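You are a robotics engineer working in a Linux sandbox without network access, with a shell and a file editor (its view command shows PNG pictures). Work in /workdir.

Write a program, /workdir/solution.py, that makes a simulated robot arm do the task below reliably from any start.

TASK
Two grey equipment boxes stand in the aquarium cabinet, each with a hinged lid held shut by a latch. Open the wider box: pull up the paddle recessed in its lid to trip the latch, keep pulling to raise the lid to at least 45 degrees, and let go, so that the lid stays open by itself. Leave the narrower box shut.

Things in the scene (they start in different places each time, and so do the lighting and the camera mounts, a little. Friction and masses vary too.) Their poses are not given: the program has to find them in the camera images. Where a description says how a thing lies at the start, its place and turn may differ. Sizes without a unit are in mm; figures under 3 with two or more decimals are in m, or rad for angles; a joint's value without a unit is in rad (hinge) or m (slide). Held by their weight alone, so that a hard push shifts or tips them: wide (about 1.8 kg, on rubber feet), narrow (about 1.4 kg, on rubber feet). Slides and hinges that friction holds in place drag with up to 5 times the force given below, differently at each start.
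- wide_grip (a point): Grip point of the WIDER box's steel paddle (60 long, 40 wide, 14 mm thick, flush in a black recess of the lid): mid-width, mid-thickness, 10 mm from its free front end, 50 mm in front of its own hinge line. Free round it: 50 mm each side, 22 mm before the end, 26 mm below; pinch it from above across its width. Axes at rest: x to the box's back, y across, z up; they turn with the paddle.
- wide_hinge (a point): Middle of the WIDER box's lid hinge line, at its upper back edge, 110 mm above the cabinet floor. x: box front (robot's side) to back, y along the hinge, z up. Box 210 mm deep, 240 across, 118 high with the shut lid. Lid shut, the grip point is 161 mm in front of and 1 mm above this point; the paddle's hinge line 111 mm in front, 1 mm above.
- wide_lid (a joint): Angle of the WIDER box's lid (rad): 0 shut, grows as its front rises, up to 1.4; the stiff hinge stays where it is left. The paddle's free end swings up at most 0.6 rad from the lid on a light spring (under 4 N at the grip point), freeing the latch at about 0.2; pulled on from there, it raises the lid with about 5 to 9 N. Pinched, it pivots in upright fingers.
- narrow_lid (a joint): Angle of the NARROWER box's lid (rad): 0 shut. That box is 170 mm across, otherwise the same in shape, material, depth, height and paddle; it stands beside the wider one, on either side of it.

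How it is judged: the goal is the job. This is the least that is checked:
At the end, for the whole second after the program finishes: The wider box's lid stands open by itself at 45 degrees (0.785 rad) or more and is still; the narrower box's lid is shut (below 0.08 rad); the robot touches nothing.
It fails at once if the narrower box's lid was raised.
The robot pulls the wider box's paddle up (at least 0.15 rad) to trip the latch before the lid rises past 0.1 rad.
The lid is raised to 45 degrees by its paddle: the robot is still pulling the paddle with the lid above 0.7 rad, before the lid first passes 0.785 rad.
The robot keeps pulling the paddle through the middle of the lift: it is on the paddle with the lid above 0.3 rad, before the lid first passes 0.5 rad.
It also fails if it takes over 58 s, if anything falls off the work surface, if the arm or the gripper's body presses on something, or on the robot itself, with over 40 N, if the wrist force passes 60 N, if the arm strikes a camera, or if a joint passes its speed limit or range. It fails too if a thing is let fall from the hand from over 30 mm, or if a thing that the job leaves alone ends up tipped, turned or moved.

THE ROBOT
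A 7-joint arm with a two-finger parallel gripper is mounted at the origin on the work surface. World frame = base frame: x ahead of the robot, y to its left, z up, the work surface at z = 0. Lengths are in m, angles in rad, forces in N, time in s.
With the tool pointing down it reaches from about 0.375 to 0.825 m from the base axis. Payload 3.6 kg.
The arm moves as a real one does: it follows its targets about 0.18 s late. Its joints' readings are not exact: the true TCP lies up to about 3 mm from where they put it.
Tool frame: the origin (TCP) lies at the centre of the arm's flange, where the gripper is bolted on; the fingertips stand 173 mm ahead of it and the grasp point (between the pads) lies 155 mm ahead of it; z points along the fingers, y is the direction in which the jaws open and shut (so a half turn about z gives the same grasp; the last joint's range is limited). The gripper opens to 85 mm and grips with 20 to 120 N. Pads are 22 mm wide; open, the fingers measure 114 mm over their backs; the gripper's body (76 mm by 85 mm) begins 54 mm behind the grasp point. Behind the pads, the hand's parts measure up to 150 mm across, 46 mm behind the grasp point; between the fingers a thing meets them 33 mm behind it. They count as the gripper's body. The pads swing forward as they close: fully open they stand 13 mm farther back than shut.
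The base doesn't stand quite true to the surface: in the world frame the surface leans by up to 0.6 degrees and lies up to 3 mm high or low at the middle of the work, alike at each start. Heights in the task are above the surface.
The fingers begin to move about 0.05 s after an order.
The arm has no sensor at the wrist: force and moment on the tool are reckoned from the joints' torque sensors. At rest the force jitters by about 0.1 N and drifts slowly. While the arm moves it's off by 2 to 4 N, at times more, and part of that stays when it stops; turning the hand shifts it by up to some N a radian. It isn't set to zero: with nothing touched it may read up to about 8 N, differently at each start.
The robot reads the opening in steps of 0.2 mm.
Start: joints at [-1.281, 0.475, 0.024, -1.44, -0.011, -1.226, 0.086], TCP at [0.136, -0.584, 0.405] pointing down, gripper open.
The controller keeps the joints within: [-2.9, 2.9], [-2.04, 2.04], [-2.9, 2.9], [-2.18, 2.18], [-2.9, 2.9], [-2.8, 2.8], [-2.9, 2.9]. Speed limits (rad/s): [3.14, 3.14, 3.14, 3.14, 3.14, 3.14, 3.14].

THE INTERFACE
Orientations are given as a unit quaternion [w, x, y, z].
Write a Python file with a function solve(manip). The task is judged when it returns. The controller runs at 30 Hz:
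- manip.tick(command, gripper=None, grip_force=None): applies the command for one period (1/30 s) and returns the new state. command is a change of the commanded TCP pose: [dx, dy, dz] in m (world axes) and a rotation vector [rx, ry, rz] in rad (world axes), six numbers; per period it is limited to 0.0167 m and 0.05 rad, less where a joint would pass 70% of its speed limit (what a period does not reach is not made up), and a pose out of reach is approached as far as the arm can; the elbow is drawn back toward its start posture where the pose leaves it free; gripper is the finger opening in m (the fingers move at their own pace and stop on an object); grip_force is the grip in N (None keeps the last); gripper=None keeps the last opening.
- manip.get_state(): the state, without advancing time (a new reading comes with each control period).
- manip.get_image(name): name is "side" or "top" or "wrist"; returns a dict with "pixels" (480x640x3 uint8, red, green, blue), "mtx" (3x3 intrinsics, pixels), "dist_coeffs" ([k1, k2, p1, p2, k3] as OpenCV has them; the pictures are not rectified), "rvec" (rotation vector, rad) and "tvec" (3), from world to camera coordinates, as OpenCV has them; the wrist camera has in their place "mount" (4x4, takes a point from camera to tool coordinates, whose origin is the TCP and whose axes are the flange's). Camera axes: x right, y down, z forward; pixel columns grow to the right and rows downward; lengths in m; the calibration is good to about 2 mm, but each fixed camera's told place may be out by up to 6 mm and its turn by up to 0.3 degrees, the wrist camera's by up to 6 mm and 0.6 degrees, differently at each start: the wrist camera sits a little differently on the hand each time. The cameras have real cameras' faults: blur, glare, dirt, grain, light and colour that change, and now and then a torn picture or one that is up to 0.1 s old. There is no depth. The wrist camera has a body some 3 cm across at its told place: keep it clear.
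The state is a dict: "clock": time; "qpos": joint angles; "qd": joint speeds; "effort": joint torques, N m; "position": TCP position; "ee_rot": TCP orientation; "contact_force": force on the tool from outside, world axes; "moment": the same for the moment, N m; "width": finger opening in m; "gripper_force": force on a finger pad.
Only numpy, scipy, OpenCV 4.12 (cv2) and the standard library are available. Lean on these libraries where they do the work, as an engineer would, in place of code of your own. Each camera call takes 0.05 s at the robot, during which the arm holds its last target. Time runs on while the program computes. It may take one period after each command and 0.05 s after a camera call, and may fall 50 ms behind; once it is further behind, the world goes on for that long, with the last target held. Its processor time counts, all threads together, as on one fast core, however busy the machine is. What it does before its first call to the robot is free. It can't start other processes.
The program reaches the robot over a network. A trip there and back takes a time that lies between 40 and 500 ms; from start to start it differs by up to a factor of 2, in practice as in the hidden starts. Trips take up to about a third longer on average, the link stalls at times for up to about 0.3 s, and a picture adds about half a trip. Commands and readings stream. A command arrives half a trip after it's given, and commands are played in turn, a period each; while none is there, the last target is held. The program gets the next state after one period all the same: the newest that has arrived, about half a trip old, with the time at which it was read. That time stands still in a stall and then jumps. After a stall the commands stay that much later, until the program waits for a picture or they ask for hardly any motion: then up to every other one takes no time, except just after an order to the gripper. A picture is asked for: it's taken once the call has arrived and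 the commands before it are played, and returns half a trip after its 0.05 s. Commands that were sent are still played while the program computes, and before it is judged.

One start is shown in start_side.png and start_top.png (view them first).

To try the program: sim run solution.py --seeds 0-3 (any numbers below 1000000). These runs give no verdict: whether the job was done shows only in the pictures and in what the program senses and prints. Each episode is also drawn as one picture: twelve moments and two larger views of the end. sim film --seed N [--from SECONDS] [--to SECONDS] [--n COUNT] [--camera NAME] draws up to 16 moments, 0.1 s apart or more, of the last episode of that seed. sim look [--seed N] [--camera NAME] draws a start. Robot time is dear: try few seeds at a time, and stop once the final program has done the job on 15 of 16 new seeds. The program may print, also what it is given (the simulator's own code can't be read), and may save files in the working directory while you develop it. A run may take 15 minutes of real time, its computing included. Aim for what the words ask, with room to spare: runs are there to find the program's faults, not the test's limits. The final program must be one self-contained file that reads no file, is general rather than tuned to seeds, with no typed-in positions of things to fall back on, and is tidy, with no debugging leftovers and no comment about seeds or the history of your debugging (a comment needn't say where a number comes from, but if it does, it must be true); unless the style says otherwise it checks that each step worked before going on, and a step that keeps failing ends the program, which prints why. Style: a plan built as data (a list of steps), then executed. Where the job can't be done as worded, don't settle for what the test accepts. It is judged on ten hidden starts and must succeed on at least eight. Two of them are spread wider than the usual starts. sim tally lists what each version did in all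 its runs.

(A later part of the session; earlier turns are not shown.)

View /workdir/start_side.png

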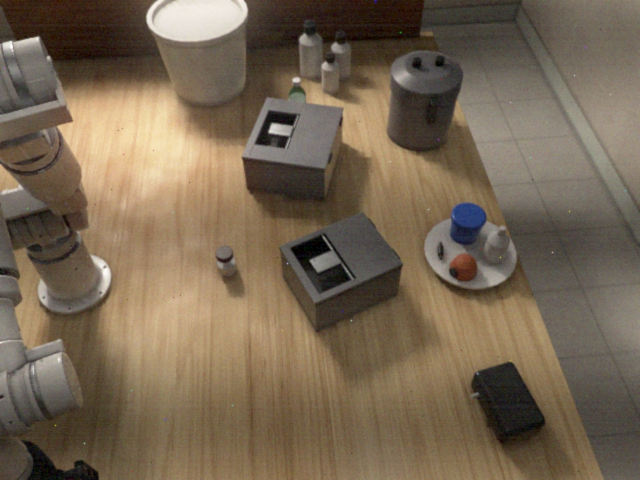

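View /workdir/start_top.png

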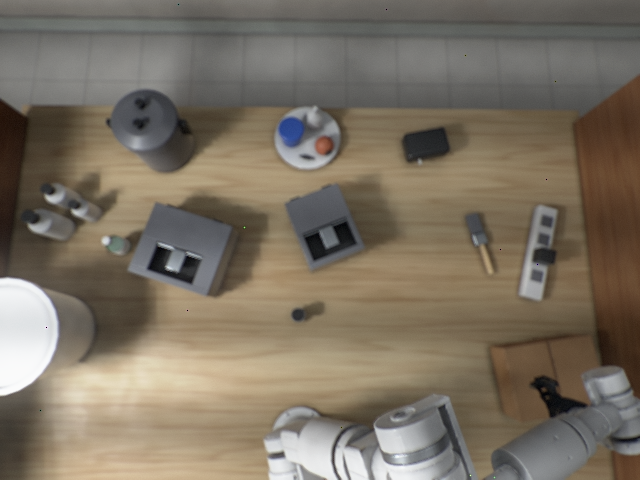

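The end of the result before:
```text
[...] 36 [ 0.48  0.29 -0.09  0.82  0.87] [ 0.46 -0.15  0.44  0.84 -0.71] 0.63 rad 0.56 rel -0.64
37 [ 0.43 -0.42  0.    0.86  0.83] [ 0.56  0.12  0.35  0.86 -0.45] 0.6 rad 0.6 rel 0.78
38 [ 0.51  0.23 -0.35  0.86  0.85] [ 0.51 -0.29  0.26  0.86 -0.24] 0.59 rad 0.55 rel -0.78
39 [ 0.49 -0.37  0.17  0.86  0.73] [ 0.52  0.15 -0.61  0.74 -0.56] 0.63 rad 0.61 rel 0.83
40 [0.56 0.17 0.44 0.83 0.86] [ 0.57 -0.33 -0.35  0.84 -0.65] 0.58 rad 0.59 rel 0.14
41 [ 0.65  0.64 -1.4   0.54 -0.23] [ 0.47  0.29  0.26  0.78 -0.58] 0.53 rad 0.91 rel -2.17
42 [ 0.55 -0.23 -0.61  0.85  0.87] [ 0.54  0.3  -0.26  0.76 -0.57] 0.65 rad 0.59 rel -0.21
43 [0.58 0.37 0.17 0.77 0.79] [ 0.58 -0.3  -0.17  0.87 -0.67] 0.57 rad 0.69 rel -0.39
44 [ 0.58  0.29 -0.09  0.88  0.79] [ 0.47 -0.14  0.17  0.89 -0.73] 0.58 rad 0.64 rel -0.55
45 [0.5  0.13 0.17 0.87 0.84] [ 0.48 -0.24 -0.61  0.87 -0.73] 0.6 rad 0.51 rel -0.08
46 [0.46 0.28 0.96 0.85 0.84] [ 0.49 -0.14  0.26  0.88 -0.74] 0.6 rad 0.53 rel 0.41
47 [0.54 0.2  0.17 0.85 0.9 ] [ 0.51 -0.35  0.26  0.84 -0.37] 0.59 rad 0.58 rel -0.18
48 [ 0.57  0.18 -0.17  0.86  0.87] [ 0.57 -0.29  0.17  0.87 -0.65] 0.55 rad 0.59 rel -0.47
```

```bash
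cd /workdir; python3 -c "
import cv2,numpy as np
I=[cv2.imread(f'pics/look_{i}.png') for i in (41,19,46,43)]
cv2.imwrite('m.png',np.vstack([np.hstack(I[0:2]),np.hstack(I[2:4])]))
"
```

View /workdir/m.png

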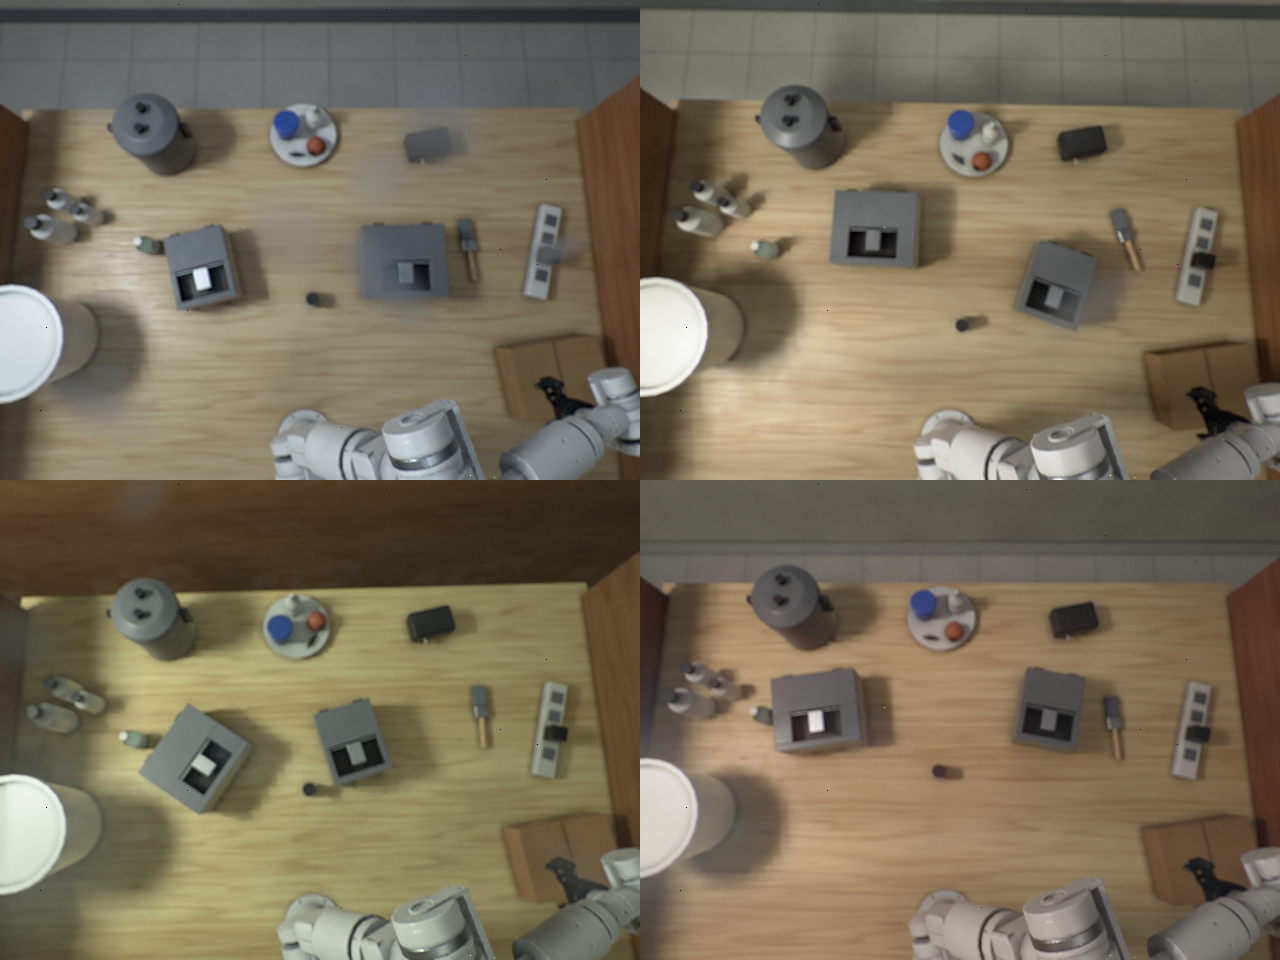

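```bash
cd /workdir; sed '/^if __name__/,$d' coarse.py > probe2.py; cat >> probe2.py <<'E'
import pickle,os,time
from scipy.spatial.transform import Rotation as Rot
def rot(s): return Rot.from_quat(np.roll(s['ee_rot'],-1))
def down(yaw): return Rot.from_euler('z',yaw)*Rot.from_euler('x',np.pi)
def solve(manip):
    s=manip.get_state(); log=[]; out={'views':[]}
    out['top']=manip.get_image('top'); out['side']=manip.get_image('side')
    r=find([out['top'],out['side']])[0]; b=r[np.argmax(r[:,3]+.2*r[:,4])]; out['b']=b; print(r)
    cur=[np.array(s['position']),rot(s)]
    def tick(p,R,g=None):
        s=manip.tick(np.r_[p-cur[0],(R*cur[1].inv()).as_rotvec()],g); cur[:]=p,R; log.append((p,R.as_quat(),s)); return s
    def move(p,R,v=.3,w=.9,polar=False,g=None):
        p0,R0=cur; rv=(R*R0.inv()).as_rotvec()
        T=max(1.5*np.linalg.norm(p-p0)/v,1.5*np.linalg.norm(rv)/w,.4); n=int(T*30)
        pol=lambda p:np.array([np.hypot(*p[:2]),np.arctan2(p[1],p[0]),p[2]])
        for i in range(1,n+1):
            u=i/n;u=u*u*(3-2*u)
            q=pol(p0)*(1-u)+pol(p)*u
            tick(np.array([q[0]*np.cos(q[1]),q[0]*np.sin(q[1]),q[2]]),Rot.from_rotvec(rv*u)*R0,g)
    def view():
        for i in range(20): tick(*cur)
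        im=manip.get_image('wrist'); s=tick(*cur); out['views'].append((im,s))
        print(s['clock'],(s['position']-cur[0]).round(4),(rot(s)*cur[1].inv()).as_rotvec().round(4),s['qpos'].round(2),s['contact_force'].round(1))
    c=np.r_[b[:2],0]; ex=np.array([np.cos(b[2]),np.sin(b[2]),0])
    g=c-.02*ex
    move(g+.03*ex+[0,0,.46],down(b[2]),v=.35); view()
    for dy in(1.0,-1.0):
        move(g+[0,0,.37],down(b[2]+dy),w=1.2); view()
    move(g+[0,0,.32],down(b[2]),w=1.2,g=.065); view()
    out['log']=log
    pickle.dump(out,open(f'/workdir/d/v{int(time.time()*1e6)%1000000}.pkl','wb'))
E
sim run probe2.py --seeds 1-3; python3 -c "
import cv2,numpy as np,pickle,glob
cv2.imwrite('m.png',np.vstack([np.hstack([v[0]['pixels'] for v in pickle.load(open(f,'rb'))['views']]) for f in sorted(glob.glob('d/v*'))])[...,::-1])
"
```

View /workdir/m.png

```text
seed 1: ran (14.49 s, 0.37 s of it while the program computed)
  peaks (forces smoothed over 0.04 s; joint_speed as a share of its limit): {'wrist_N': 0.8, 'joint_speed': 0.37}
  printed:
    [[ 0.585      -0.22        0.78539816  0.75972593  0.80875081]
     [ 0.51        0.23       -0.08726646  0.75898081 -0.54647708]
     [ 0.945       0.37       -1.3962634   0.55152112 -0.05065965]]
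    5.2667 [-0.004  -0.0006  0.0004] [-0.0041 -0.0015 -0.0051] [-0.47  0.46  0.3  -1.32 -0.14 -1.38 -0.95] [-0.5  3.7  1.1]
    7.45 [-0.0042 -0.0002 -0.0001] [ 0.     -0.0034 -0.0045] [-0.5   0.49  0.27 -1.51 -0.14 -1.16 -1.98] [-4.3  2.2 -0.1]
    10.8917 [-0.0039 -0.0006  0.0003] [-0.0037  0.0033 -0.0054] [-0.24  0.56 -0.13 -1.41  0.07 -1.18 -0.15] [ 3.8  1.5 -0.4]
    13.0667 [-0.0048 -0.0003 -0.0006] [-0.0035  0.0004 -0.0047] [-0.38  0.56  0.09 -1.53 -0.06 -1.05 -1.05] [-0.2  2.9  0.6]
seed 2: ran (15.47 s, 0.35 s of it while the program computed)
  peaks (forces smoothed over 0.04 s; joint_speed as a share of its limit): {'wrist_N': 1.02, 'joint_speed': 0.35}
  printed:
    [[ 0.475      -0.145      -0.43633231  0.8619405  -0.68646663]
     [ 0.54        0.285      -0.43633231  0.79429245  0.78627264]
     [ 0.945      -0.385       1.3962634   0.51726782 -0.01323346]]
    6.0 [-0.0038 -0.0008  0.0004] [-0.0037  0.003  -0.0057] [ 0.4   0.44  0.24 -1.35 -0.1  -1.37  1.08] [-0.7  0.8 -0.4]
    8.2417 [-0.0043 -0.0007 -0.0001] [-0.0055 -0.0003 -0.0047] [ 0.43  0.46  0.24 -1.55 -0.12 -1.14  0.13] [-1.1  0.8 -2.1]
    11.75 [-0.0036 -0.001   0.0003] [ 0.0004  0.0053 -0.0063] [ 0.68  0.53 -0.14 -1.47  0.08 -1.16  1.97] [ 0.7 -1.3 -2. ]
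    14.0 [-0.0046 -0.0011 -0.0005] [-0.0052  0.0051 -0.0047] [ 0.54  0.53  0.07 -1.58 -0.05 -1.04  1.07] [ 1.4  0.2 -3.9]
seed 3: ran (14.02 s, 0.36 s of it while the program computed)
  peaks (forces smoothed over 0.04 s; joint_speed as a share of its limit): {'wrist_N': 1.02, 'joint_speed': 0.38}
  printed:
    [[ 0.555      -0.22        0.43633231  0.8750093   0.81829804]
     [ 0.5         0.265       0.08726646  0.79543251 -0.73784673]
     [ 0.6         0.115       0.          0.49810138  0.12357208]]
    4.6833 [-0.0041 -0.0005  0.0008] [-0.005  -0.0009 -0.0052] [-0.48  0.41  0.28 -1.4  -0.12 -1.35 -0.62] [-2.1  0.2  0.9]
    6.875 [-0.0034  0.0015 -0.0002] [-0.0002 -0.0033 -0.0011] [-0.5   0.43  0.25 -1.6  -0.11 -1.12 -1.66] [-1.4 -0.6  0.6]
    10.4 [-0.0037 -0.0007  0.0003] [-0.0031  0.0036 -0.0055] [-0.23  0.5  -0.15 -1.51  0.07 -1.14  0.18] [-0.1  0.  -0.6]
    12.5917 [-0.0048 -0.0003 -0.0006] [-0.004   0.002  -0.0047] [-0.37  0.51  0.06 -1.63 -0.04 -1.01 -0.72] [-0.4  1.1 -0.9]
seed 1 drawn, picture: /workdir/pics/film_5_1.png
seed 2 drawn, picture: /workdir/pics/film_5_2.png
seed 3 drawn, picture: /workdir/pics/film_5_3.png
3 run
```

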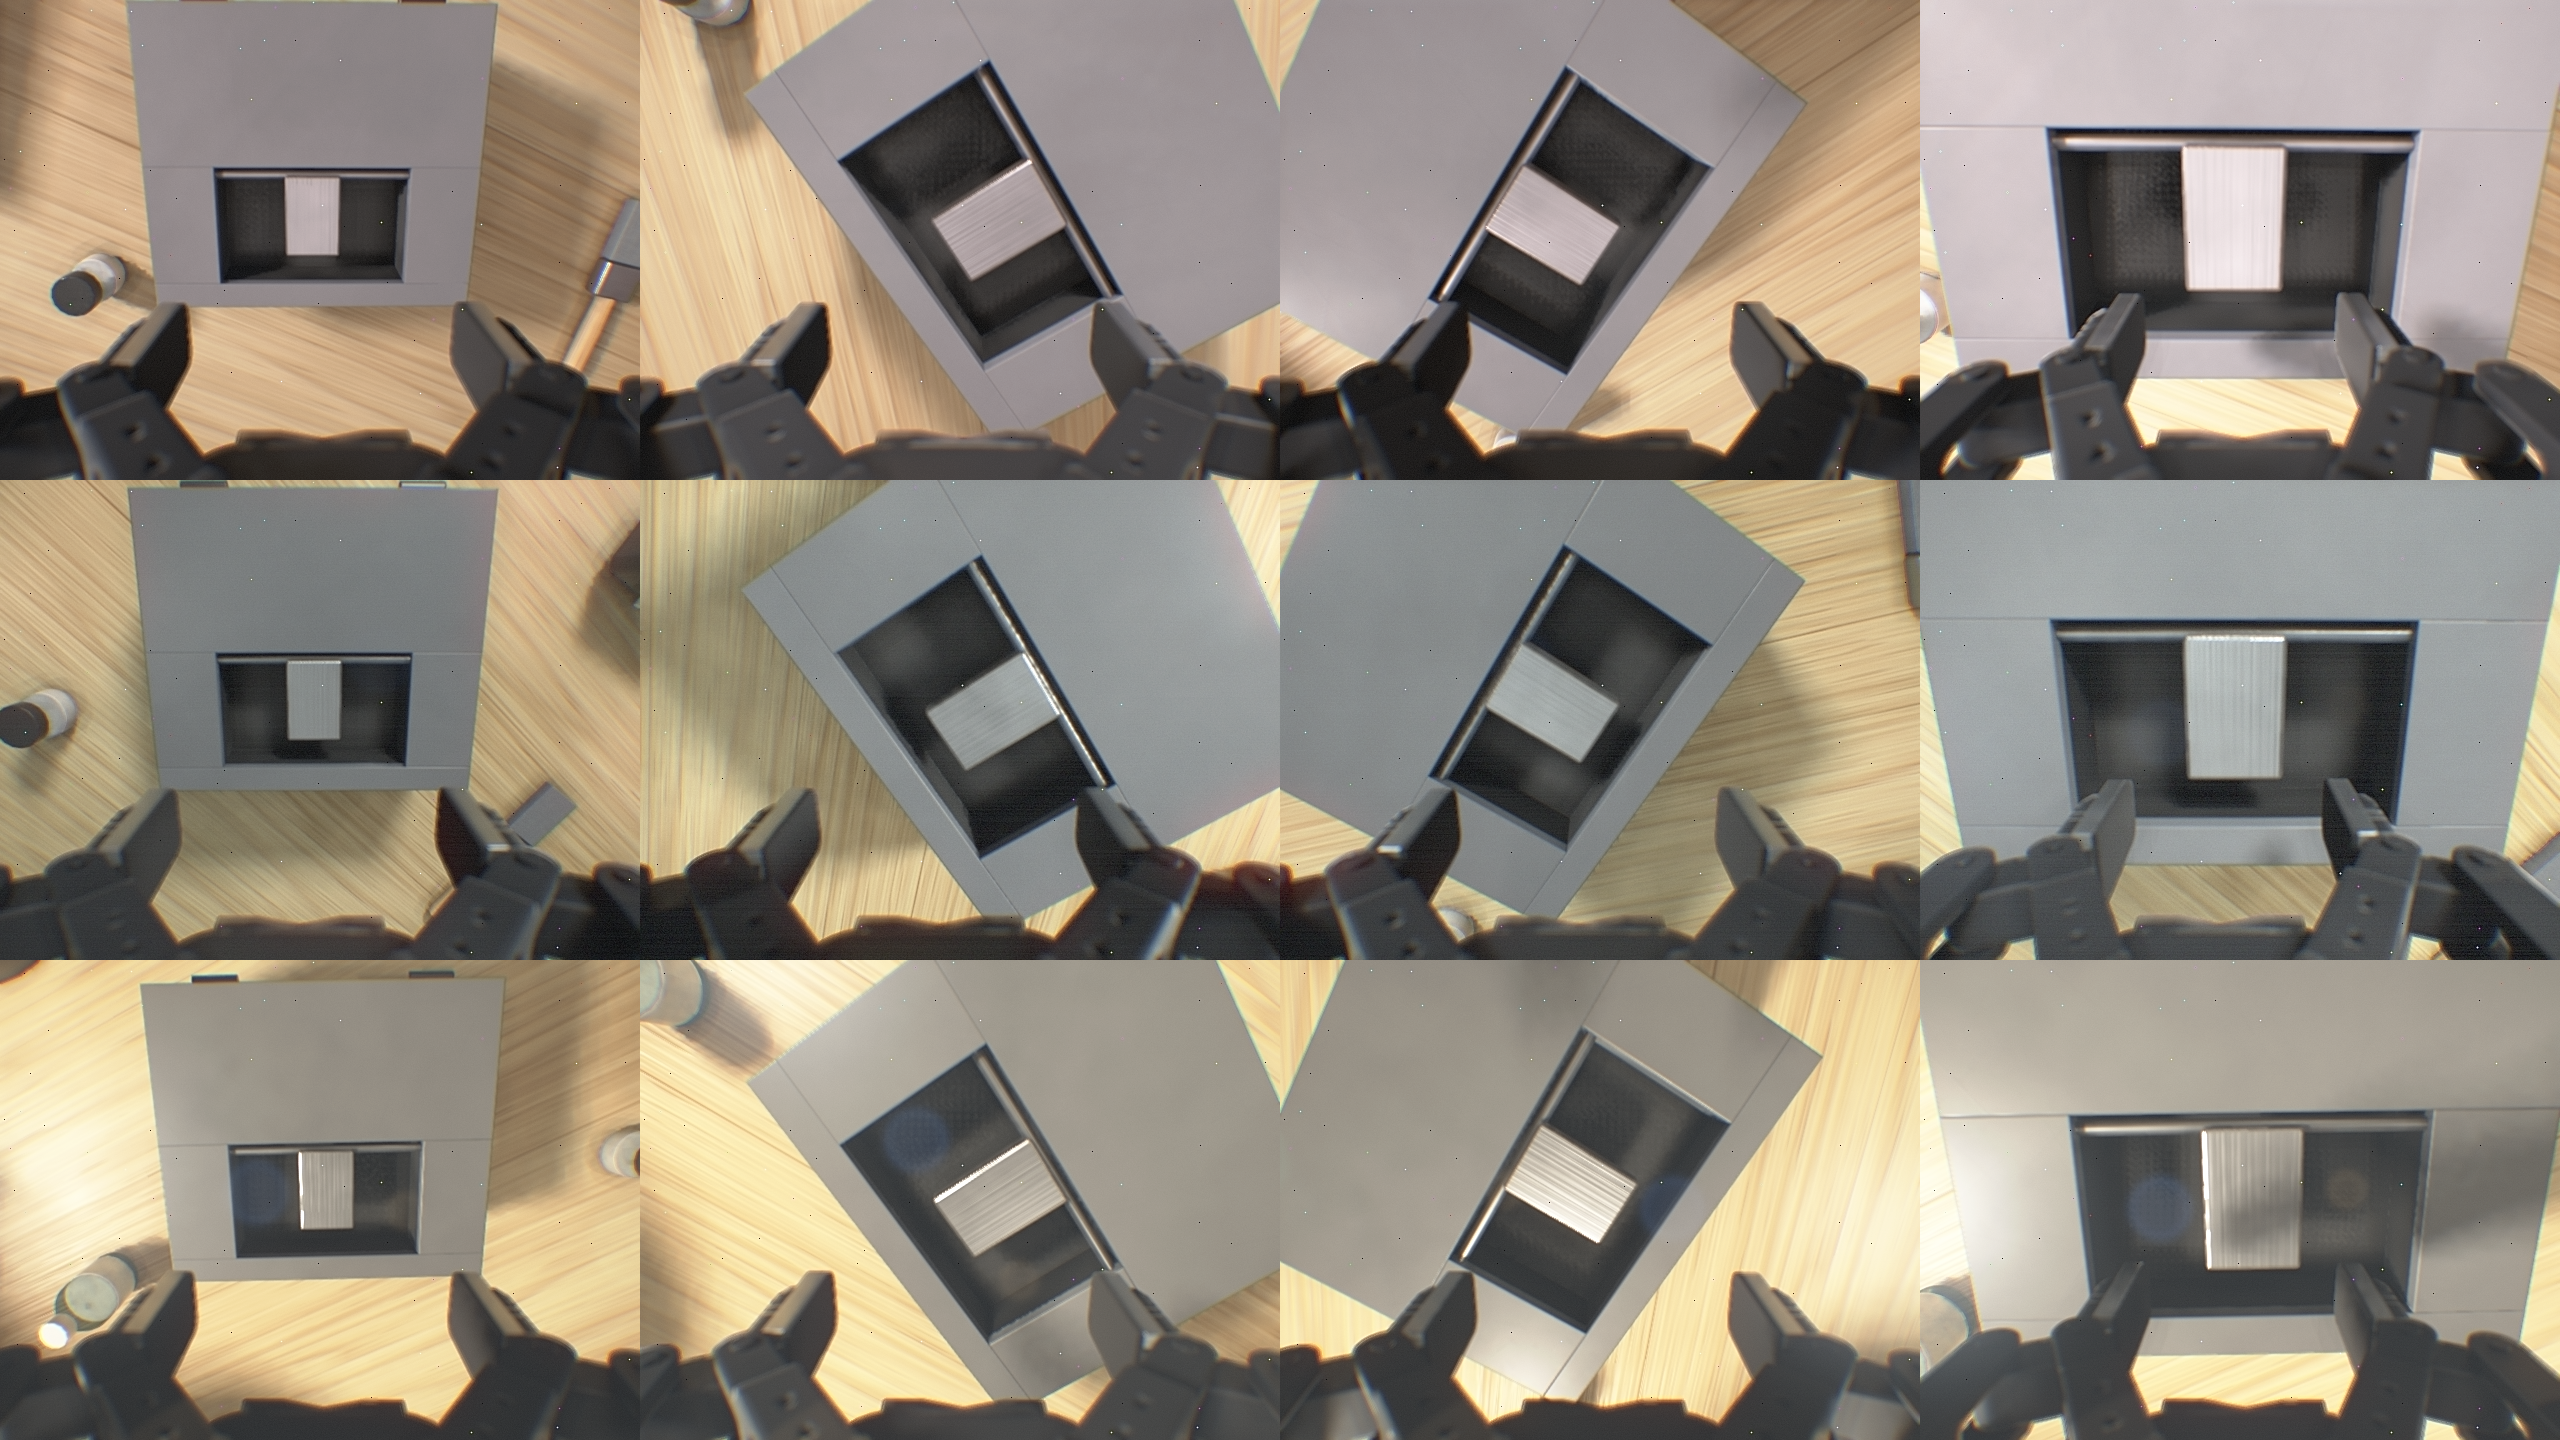

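```bash
cd /workdir; cat > fit.py <<'E'
import cv2,numpy as np,pickle,glob,time
from scipy.spatial.transform import Rotation as Rot
from scipy.optimize import least_squares
from scipy import ndimage
np.set_printoptions(precision=2,suppress=True,linewidth=200)
def rot(s): return Rot.from_quat(np.roll(s['ee_rot'],-1))
def pose(p,R):
    T=np.eye(4);T[:3,:3]=R.as_matrix();T[:3,3]=p;return T
def d6(v): return pose(v[:3],Rot.from_rotvec(v[3:]))
# axis, level, from, to, polarity
E=[(0,-.171,-.016,.016,1),(1,.02,-.167,-.12,-1),(1,-.02,-.167,-.12,1),
(0,-.193,-.064,.064,-1),(0,-.104,-.064,.064,1),(1,.07,-.187,-.118,1),(1,-.07,-.187,-.118,-1),
(0,-.21,-.11,.11,0),(0,0,-.05,.05,0),(1,.12,-.2,-.01,0),(1,-.12,-.2,-.01,0)]
def measure(im,T,reach):
    # T: box->camera
    out=[]; px=cv2.medianBlur(im['pixels'],3).astype(np.float32)
    off=np.arange(-reach-.002,reach+.002,.0003)
    for k,(ax,lv,a,b,pol) in enumerate(E):
        for c in np.linspace(a+.004,b-.004,max(3,int((b-a)/.012))):
            P=np.zeros((5,len(off),3));P[...,ax]=lv+off;P[...,1-ax]=c+np.linspace(-.004,.004,5)[:,None]
            Q=P.reshape(-1,3)@T[:3,:3].T+T[:3,3]
            uv=cv2.projectPoints(Q,np.zeros(3),np.zeros(3),im['mtx'],im['dist_coeffs'])[0].reshape(5,-1,2).astype(np.float32)
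            u,v=uv[...,0],uv[...,1]
            if u.min()<2 or u.max()>637 or v.min()<2 or v.max()>410 or ((v>285)&(abs(u-320)>80)).any(): continue
            pr=cv2.remap(px,uv,None,cv2.INTER_LINEAR).mean(0)
            g=ndimage.gaussian_filter1d(pr,1.5,axis=0,order=1)
            g=g.mean(1)*pol if pol else np.linalg.norm(g-.7*g.mean(1,keepdims=True),axis=1)
            i=g[3:-3].argmax()+3
            if g[i]<1 or g[i]<g[i-1] or g[i]<g[i+1]: continue
            f=.5*(g[i-1]-g[i+1])/(g[i-1]-2*g[i]+g[i+1])
            q=Q.reshape(5,-1,3)[2]; r=q[i]+f*(q[i+1]-q[i]); out.append([*r/r[2],ax,lv,k])
    return np.array(out)
def fit(views,B0,x,reaches):
    sig=np.r_[.03,.03,.004,.008,.008,.2,[.004]*3,[.007]*3]
    def Ts(x): return [np.linalg.inv(B0@d6(x[:6]))@pose(s['position'],rot(s))@im['mount']@d6(x[6:]) for im,s in views]
    for reach in reaches:
        M=[measure(v[0],np.linalg.inv(T),reach) for v,T in zip(views,Ts(x))]
        def res(x):
            r=[]
            for m,T in zip(M,Ts(x)):
                d=m[:,:3]@T[:3,:3].T; p=T[:3,3]-d*T[2,3]/d[:,2:]
                r.append(np.where(m[:,3]==0,p[:,0],p[:,1])-m[:,4])
            return np.concatenate(r)
        x=least_squares(lambda x:np.r_[res(x)/.001,x/sig*.7],x,loss='soft_l1' if reach>.004 else 'cauchy',x_scale=sig).x
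    r=res(x);k=np.concatenate(M)[:,5]
    return x,r,k
for f in sorted(glob.glob('d/v*')):
    d=pickle.load(open(f,'rb'));b=d['b'];R=Rot.from_euler('z',b[2])
    B0=pose(np.r_[b[:2],.118]+R.apply([.141,0,0]),R)
    x0,r,k=fit(d['views'][:1],B0,np.zeros(12),(.014,.008,.003))
    for sel in([0],[0,1,2,3],[0,1,2],[0,3],[0,1,3]):
        t=time.time();x,r,k=fit([d['views'][i] for i in sel],B0,x0,(.008,.003))
        g=(B0@d6(x[:6])@[-.161,0,0,1])[:3]
        print(sel,g*1e3,x[3:]*1e3,len(r),np.median(abs(r))*1e3,time.time()-t)
        if len(sel)==4: print('   ',np.array([np.median(r[k==i])*1e3 for i in range(len(E))]))
E
python3 fit.py 2>&1 | grep -v -i warn
```

```text
  return _methods._mean(a, axis=axis, dtype=dtype,
  ret = ret.dtype.type(ret / rcount)
[0] [ 535.98 -223.67  119.87] [  3.16  -2.89 -11.07   0.04  -0.51   2.22  -2.7    2.36   0.6 ] 75 0.20550384220831275 0.028517484664916992
[0, 1, 2, 3] [ 536.49 -223.31  121.38] [ 4.59  8.32 -3.88 -4.15 -0.85  1.47 -3.6  13.18 -3.02] 221 0.4272156855877618 0.09780383110046387
    [ 2.41 -0.37  0.71  3.52 -0.1  -0.23  1.74 -0.35   nan  0.07  0.03]
[0, 1, 2] [ 536.56 -223.57  120.96] [-0.17  5.5  -6.03 -5.19  0.    2.14 -0.56 17.4   0.43] 184 0.42607641220478165 0.07702374458312988
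[0, 3] [ 537.16 -226.23  119.97] [-3.65 -1.23 -8.02 -0.01 -0.49  2.12 -2.59 11.11 -0.34] 114 0.33734418555807916 0.047997236251831055
[0, 1, 3] [ 536.53 -222.66  120.87] [ 4.48  5.34 -8.44 -3.86 -1.5   1.63 -3.67 10.97  0.79] 169 0.3889902968977621 0.07385778427124023
[0] [ 565.16 -232.46  119.31] [-1.09 -9.56 -2.85  0.07 -0.66  2.66 -7.04 -0.68 -0.19] 83 0.5494111033990945 0.02789902687072754
[0, 1, 2, 3] [ 571.4  -232.93  119.02] [  25.09  -12.06  130.84   -0.33   -3.9     2.1    -3.62   11.05 -138.01] 236 0.5350725149159963 0.11550331115722656
    [ 1.86 -0.62  1.16  3.18 -0.13 -1.85  0.22 -0.59  2.89  0.01  0.1 ]
[0, 1, 2] [ 571.23 -233.35  119.63] [-10.61  -7.71   1.57  -0.13  -4.74   1.8   -8.8   15.11  -2.96] 197 0.49532496082435595 0.08175158500671387
[0, 3] [ 566.65 -233.13  119.35] [ 1.11 -8.49 -4.18  0.03 -0.63  2.57 -5.19  3.78  0.37] 119 0.5160529636957095 0.049617767333984375
[0, 1, 3] [ 571.98 -232.63  118.74] [  1.77 -13.92  -2.27   3.42  -4.37   1.89  -3.87   3.58  -1.18] 181 0.5564662783214269 0.07906556129455566
[0] [511.14 288.33 119.19] [ 2.2  -1.87 13.49 -0.13 -0.5   1.39 -1.53  1.49  0.39] 79 0.5280598141066128 0.028708934783935547
[0, 1, 2, 3] [516.   287.78 120.68] [-5.49  9.78 10.84 -3.49 -2.72  0.39  1.67  7.34  4.18] 232 0.5403207991639125 0.10335087776184082
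    [ 1.94 -0.73  0.44  1.52 -0.23 -0.36  1.08 -0.54  1.18 -0.12  0.02]
[0, 1, 2] [516.11 287.71 120.52] [ 0.99  8.4  12.99 -2.49 -2.29  0.67  3.51  3.71  1.39] 190 0.5624497797030586 0.08014965057373047
[0, 3] [512.2  285.1  119.24] [-6.15 -1.76 16.91 -0.18 -0.48  1.38  4.68  9.12 -0.59] 120 0.4717616304013173 0.05383872985839844
[0, 1, 3] [515.53 288.31 120.06] [-1.77  5.18 15.68 -4.56 -2.31  0.66  2.53  8.83  0.57] 172 0.45180970463361975 0.07615113258361816
```

```bash
cd /workdir; cat > ov.py <<'E'
exec(open('fit.py').read().split("for f in sorted")[0])
rows=[]
for f in sorted(glob.glob('d/v*'))[::2]:
    d=pickle.load(open(f,'rb'));b=d['b'];R=Rot.from_euler('z',b[2])
    B0=pose(np.r_[b[:2],.118]+R.apply([.141,0,0]),R)
    x0,r,k=fit(d['views'][:1],B0,np.zeros(12),(.014,.008,.003))
    x,r,k=fit(d['views'][:3],B0,x0,(.008,.003)); row=[]
    for im,s in [d['views'][i] for i in (0,1,3)]:
        T=np.linalg.inv(np.linalg.inv(B0@d6(x[:6]))@pose(s['position'],rot(s))@im['mount']@d6(x[6:]))
        c=.00025
        Y,X=np.meshgrid(np.arange(.09,-.09,-c),np.arange(-.09,-.225,-c))
        Q=np.stack([X,Y,0*X],-1).reshape(-1,3)@T[:3,:3].T+T[:3,3]
        uv=cv2.projectPoints(Q,np.zeros(3),np.zeros(3),im['mtx'],im['dist_coeffs'])[0].reshape(*X.shape,2).astype(np.float32)
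        o=cv2.remap(im['pixels'],uv,None,cv2.INTER_CUBIC)
        for ax,lv,a,b_,pol in E:
            for t in np.arange(a,b_,.003):
                p=[lv,t] if ax==0 else [t,lv]
                cv2.circle(o,(round((.09-p[1])/c),round((-.09-p[0])/c)),1,(255,0,0),-1)
        row.append(o)
    rows.append(np.hstack(row))
cv2.imwrite('m.png',np.vstack(rows)[...,::-1])
E
python3 ov.py
```

View /workdir/m.png

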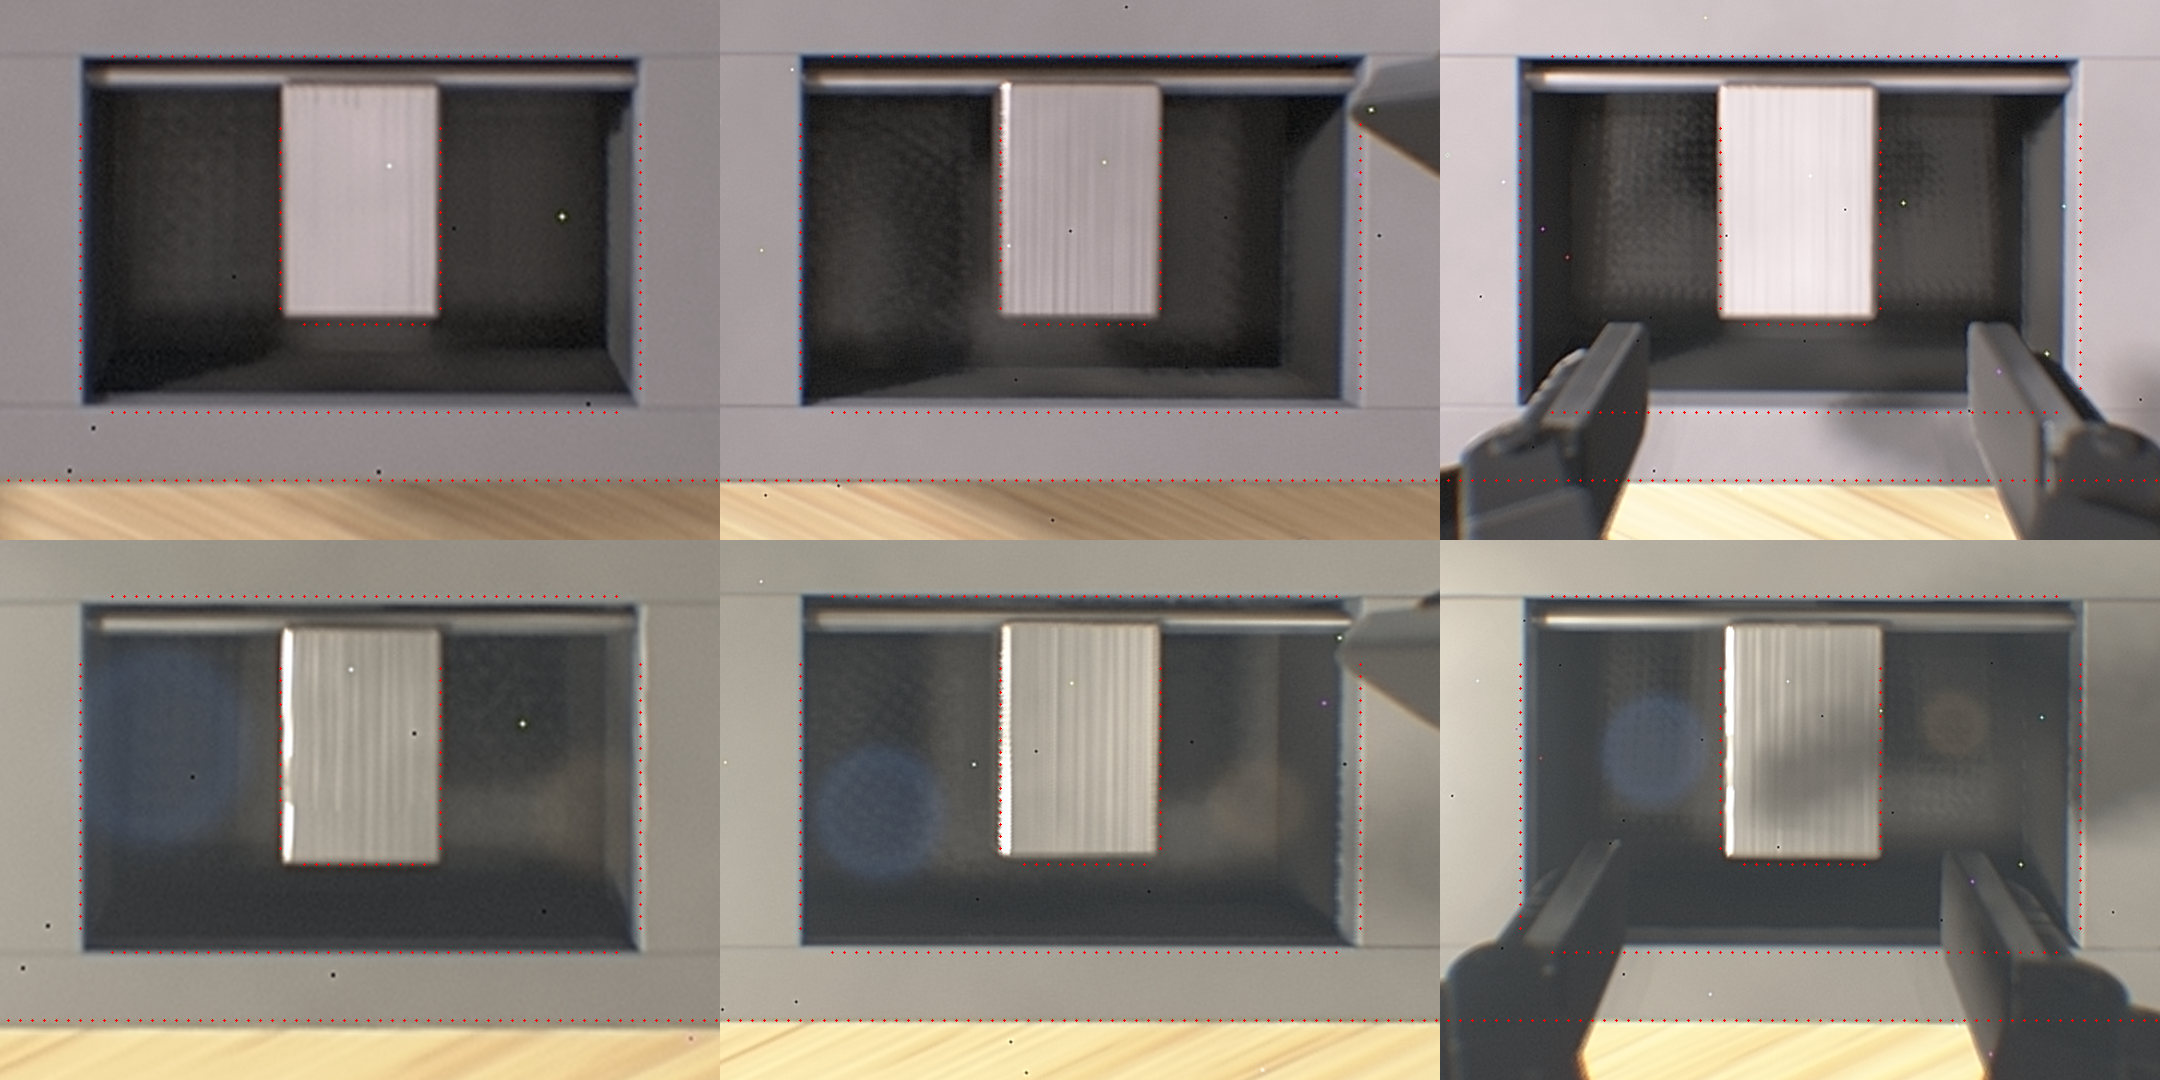

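```bash
cd /workdir; python3 - <<'E'
s=open('fit.py').read()
s=s.replace("(0,-.171,-.016,.016,1),(1,.02,-.167,-.12,-1),(1,-.02,-.167,-.12,1)","(0,-.1706,-.016,.016,1),(1,.0196,-.167,-.12,-1),(1,-.0196,-.167,-.12,1)").replace("(0,-.104,","(0,-.106,").replace("(0,-.21,","(0,-.212,").replace("(0,0,-.05","(0,-.002,-.05")
s=s.replace("        for c in np.lin","        if 3<=k<=6 and (np.linalg.inv(T)[ax,3]-lv)*pol<-.02: continue\n        for c in np.lin")
s=s.replace("""        x=least_squares(lambda x:np.r_[res(x)/.001,x/sig*.7],x,loss='soft_l1' if reach>.004 else 'cauchy',x_scale=sig).x""",
"""        def soft(r): return np.sign(r)*np.sqrt(np.log1p((r/(reach/5))**2))*reach/5/.0012
        x=least_squares(lambda x:np.r_[soft(res(x)),x/sig],x,x_scale=sig,ftol=1e-4).x""")
s=s.replace("v[0],np","v[0],np")
open('fit.py','w').write(s)
E
python3 fit.py 2>&1 | grep -v -i -e warn -e ret
```

```text
[0] [ 538.3  -222.44  120.19] [ 2.28 -0.04 -9.42  0.05 -0.51  2.13 -0.57  1.76  0.48] 56 0.09448826580335523 0.02284097671508789
[0, 1, 2, 3] [ 538.   -222.37  120.91] [ 4.79  4.97 -6.34 -3.29 -0.96  1.94 -2.96  9.66  0.15] 149 0.20620386841591065 0.08199000358581543
    [ 0.35 -0.13  0.22   nan  0.02 -0.39  0.11 -0.14   nan  0.01  0.12]
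[0, 1, 2] [ 537.9  -222.66  120.72] [ 4.32  3.6  -5.54 -3.79 -0.49  2.13 -2.03 11.57  0.31] 122 0.2581871339914846 0.07111406326293945
[0, 3] [ 538.64 -224.83  120.7 ] [ 0.97  3.14 -8.23  0.04 -0.57  2.14 -3.01  8.18  0.53] 84 0.16667989209616374 0.04358410835266113
[0, 1, 3] [ 538.49 -221.93  120.9 ] [ 3.11  4.4  -7.93 -2.5  -1.59  1.84 -3.12  7.3   0.88] 117 0.21065868392836085 0.0616307258605957
[0] [ 567.71 -230.47  120.1 ] [ 1.45 -3.59 -5.76  0.06 -0.7   2.58 -3.3   1.17  0.32] 64 0.1616781725803998 0.026313066482543945
[0, 1, 2, 3] [ 572.26 -231.98  120.03] [ 1.38 -3.68 -4.19  1.47 -3.26  1.85 -4.27  8.99 -0.94] 175 0.2632940350631857 0.08254289627075195
    [-0.23 -0.33  0.45   nan  0.04 -0.97 -0.03 -0.05  3.42  0.14  0.08]
[0, 1, 2] [ 572.4  -232.07  120.05] [-2.34 -3.35 -2.66  0.92 -3.83  1.66 -5.92 11.03 -0.84] 146 0.22388824683135938 0.06354093551635742
[0, 3] [ 568.15 -231.37  120.  ] [ 1.79 -3.6  -5.72  0.03 -0.68  2.49 -4.03  3.77  0.5 ] 92 0.1520603144200966 0.04257369041442871
[0, 1, 3] [ 573.36 -231.25  119.74] [-0.16 -5.1  -5.55  3.38 -4.17  1.52 -3.14  4.6  -0.07] 138 0.17332405943634027 0.059969425201416016
[0] [513.85 287.35 120.18] [ 0.44  5.24 15.79 -0.12 -0.43  1.27  3.84  0.15  0.06] 63 0.1688602834078734 0.023534059524536133
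[0, 1, 2, 3] [517.19 287.21 119.78] [-2.24  2.04 14.51 -2.61 -1.01  1.2  10.49  3.92  0.48] 168 0.34309680647018337 0.08658862113952637
    [ 0.05 -0.34  0.13   nan -0.18 -0.21  0.23  0.01  2.64 -0.03  0.22]
[0, 1, 2] [517.49 287.16 119.9 ] [-0.08  2.45 15.43 -1.74 -0.5   1.45 12.75  0.82 -0.26] 142 0.37116717718532755 0.06634974479675293
[0, 3] [514.92 284.58 119.67] [-1.47  1.99 16.48 -0.15 -0.4   1.27 10.4   6.15 -0.01] 92 0.18452370263918189 0.037672996520996094
[0, 1, 3] [516.87 287.83 119.71] [-0.09  2.06 15.87 -3.63 -0.75  1.19 10.34  5.13  0.33] 124 0.1824959904379777 0.05704021453857422
```

```bash
cd /workdir; cat > kin.py <<'E'
import numpy as np,pickle,glob
from scipy.spatial.transform import Rotation as Rot
np.set_printoptions(precision=4,suppress=True,linewidth=200)
S=[l[2] for f in glob.glob('d/v*') for l in pickle.load(open(f,'rb'))['log'][::5]]
import itertools
for sg in itertools.product([1,-1],repeat=3):
    A=[];b=[];e=[]
    for s in S:
        q=s['qpos'];R=np.eye(3);cols=[R]
        for i,(ax,g) in enumerate(zip('zyzyzyz',[1,sg[0],1,sg[1],1,sg[2],1])):
            R=R@Rot.from_euler(ax,g*q[i]).as_matrix(); cols.append(R)
        A.append(np.hstack([cols[0][:,2:],cols[2][:,[0,2]],cols[3][:,:2],cols[4][:,[0,2]],cols[5][:,:2],cols[6][:,[0,2]]]));b.append(s['position'])
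        e.append(R[2,2])
    x,r,*_=np.linalg.lstsq(np.vstack(A),np.concatenate(b),rcond=None)
    print(sg,np.mean(e).round(3),x,np.std(np.vstack(A)@x-np.concatenate(b)))
E
python3 kin.py
```

```text
(1, 1, 1) -0.576 [ 0.106  -0.0623  0.7188  0.8559 -0.1116 -0.3703  0.3882  0.289   0.0649 -0.0675  0.1336] 0.0035633113958720305
(1, 1, -1) 0.95 [ 0.1614 -0.049   0.6207  0.8938 -0.1183 -0.3495  0.4173  0.062   0.0716  0.0499  0.0924] 0.0035927161540422596
(1, -1, 1) 0.737 [ 0.4252 -0.0578  0.3094  0.0559  0.007  -0.3074  0.6781  0.5508 -0.0537 -0.1759  0.0635] 0.0036028871034219966
(1, -1, -1) -1.0 [ 0.7997 -0.0541  0.3151  0.0745 -0.0112 -0.2946  0.395   0.298  -0.035  -0.0683  0.5308] 0.0036135228324260986
(-1, 1, 1) -1.0 [ 0.2155 -0.0721 -0.1839 -0.2547  0.0568 -0.4143  0.2795  0.672  -0.1034 -1.1531 -0.3528] 0.003884310705310704
(-1, 1, -1) 0.737 [ 0.4389 -0.0064 -0.2337 -0.2105  0.0057 -0.2467 -1.7458  0.0034 -0.0522 -0.8688  0.597 ] 0.00795807292715465
(-1, -1, 1) 0.95 [ 1.0753  0.2143 -1.6458  0.464  -0.1732 -0.0672 -0.9788 -1.873   0.1248  0.9788 -0.8344] 0.009938173148106908
(-1, -1, -1) -0.576 [ 1.5159  0.1688 -2.4336  0.1446 -0.1182 -0.119   0.2616  0.4119  0.0699 -0.1369 -1.5446] 0.0070433390828719975
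```

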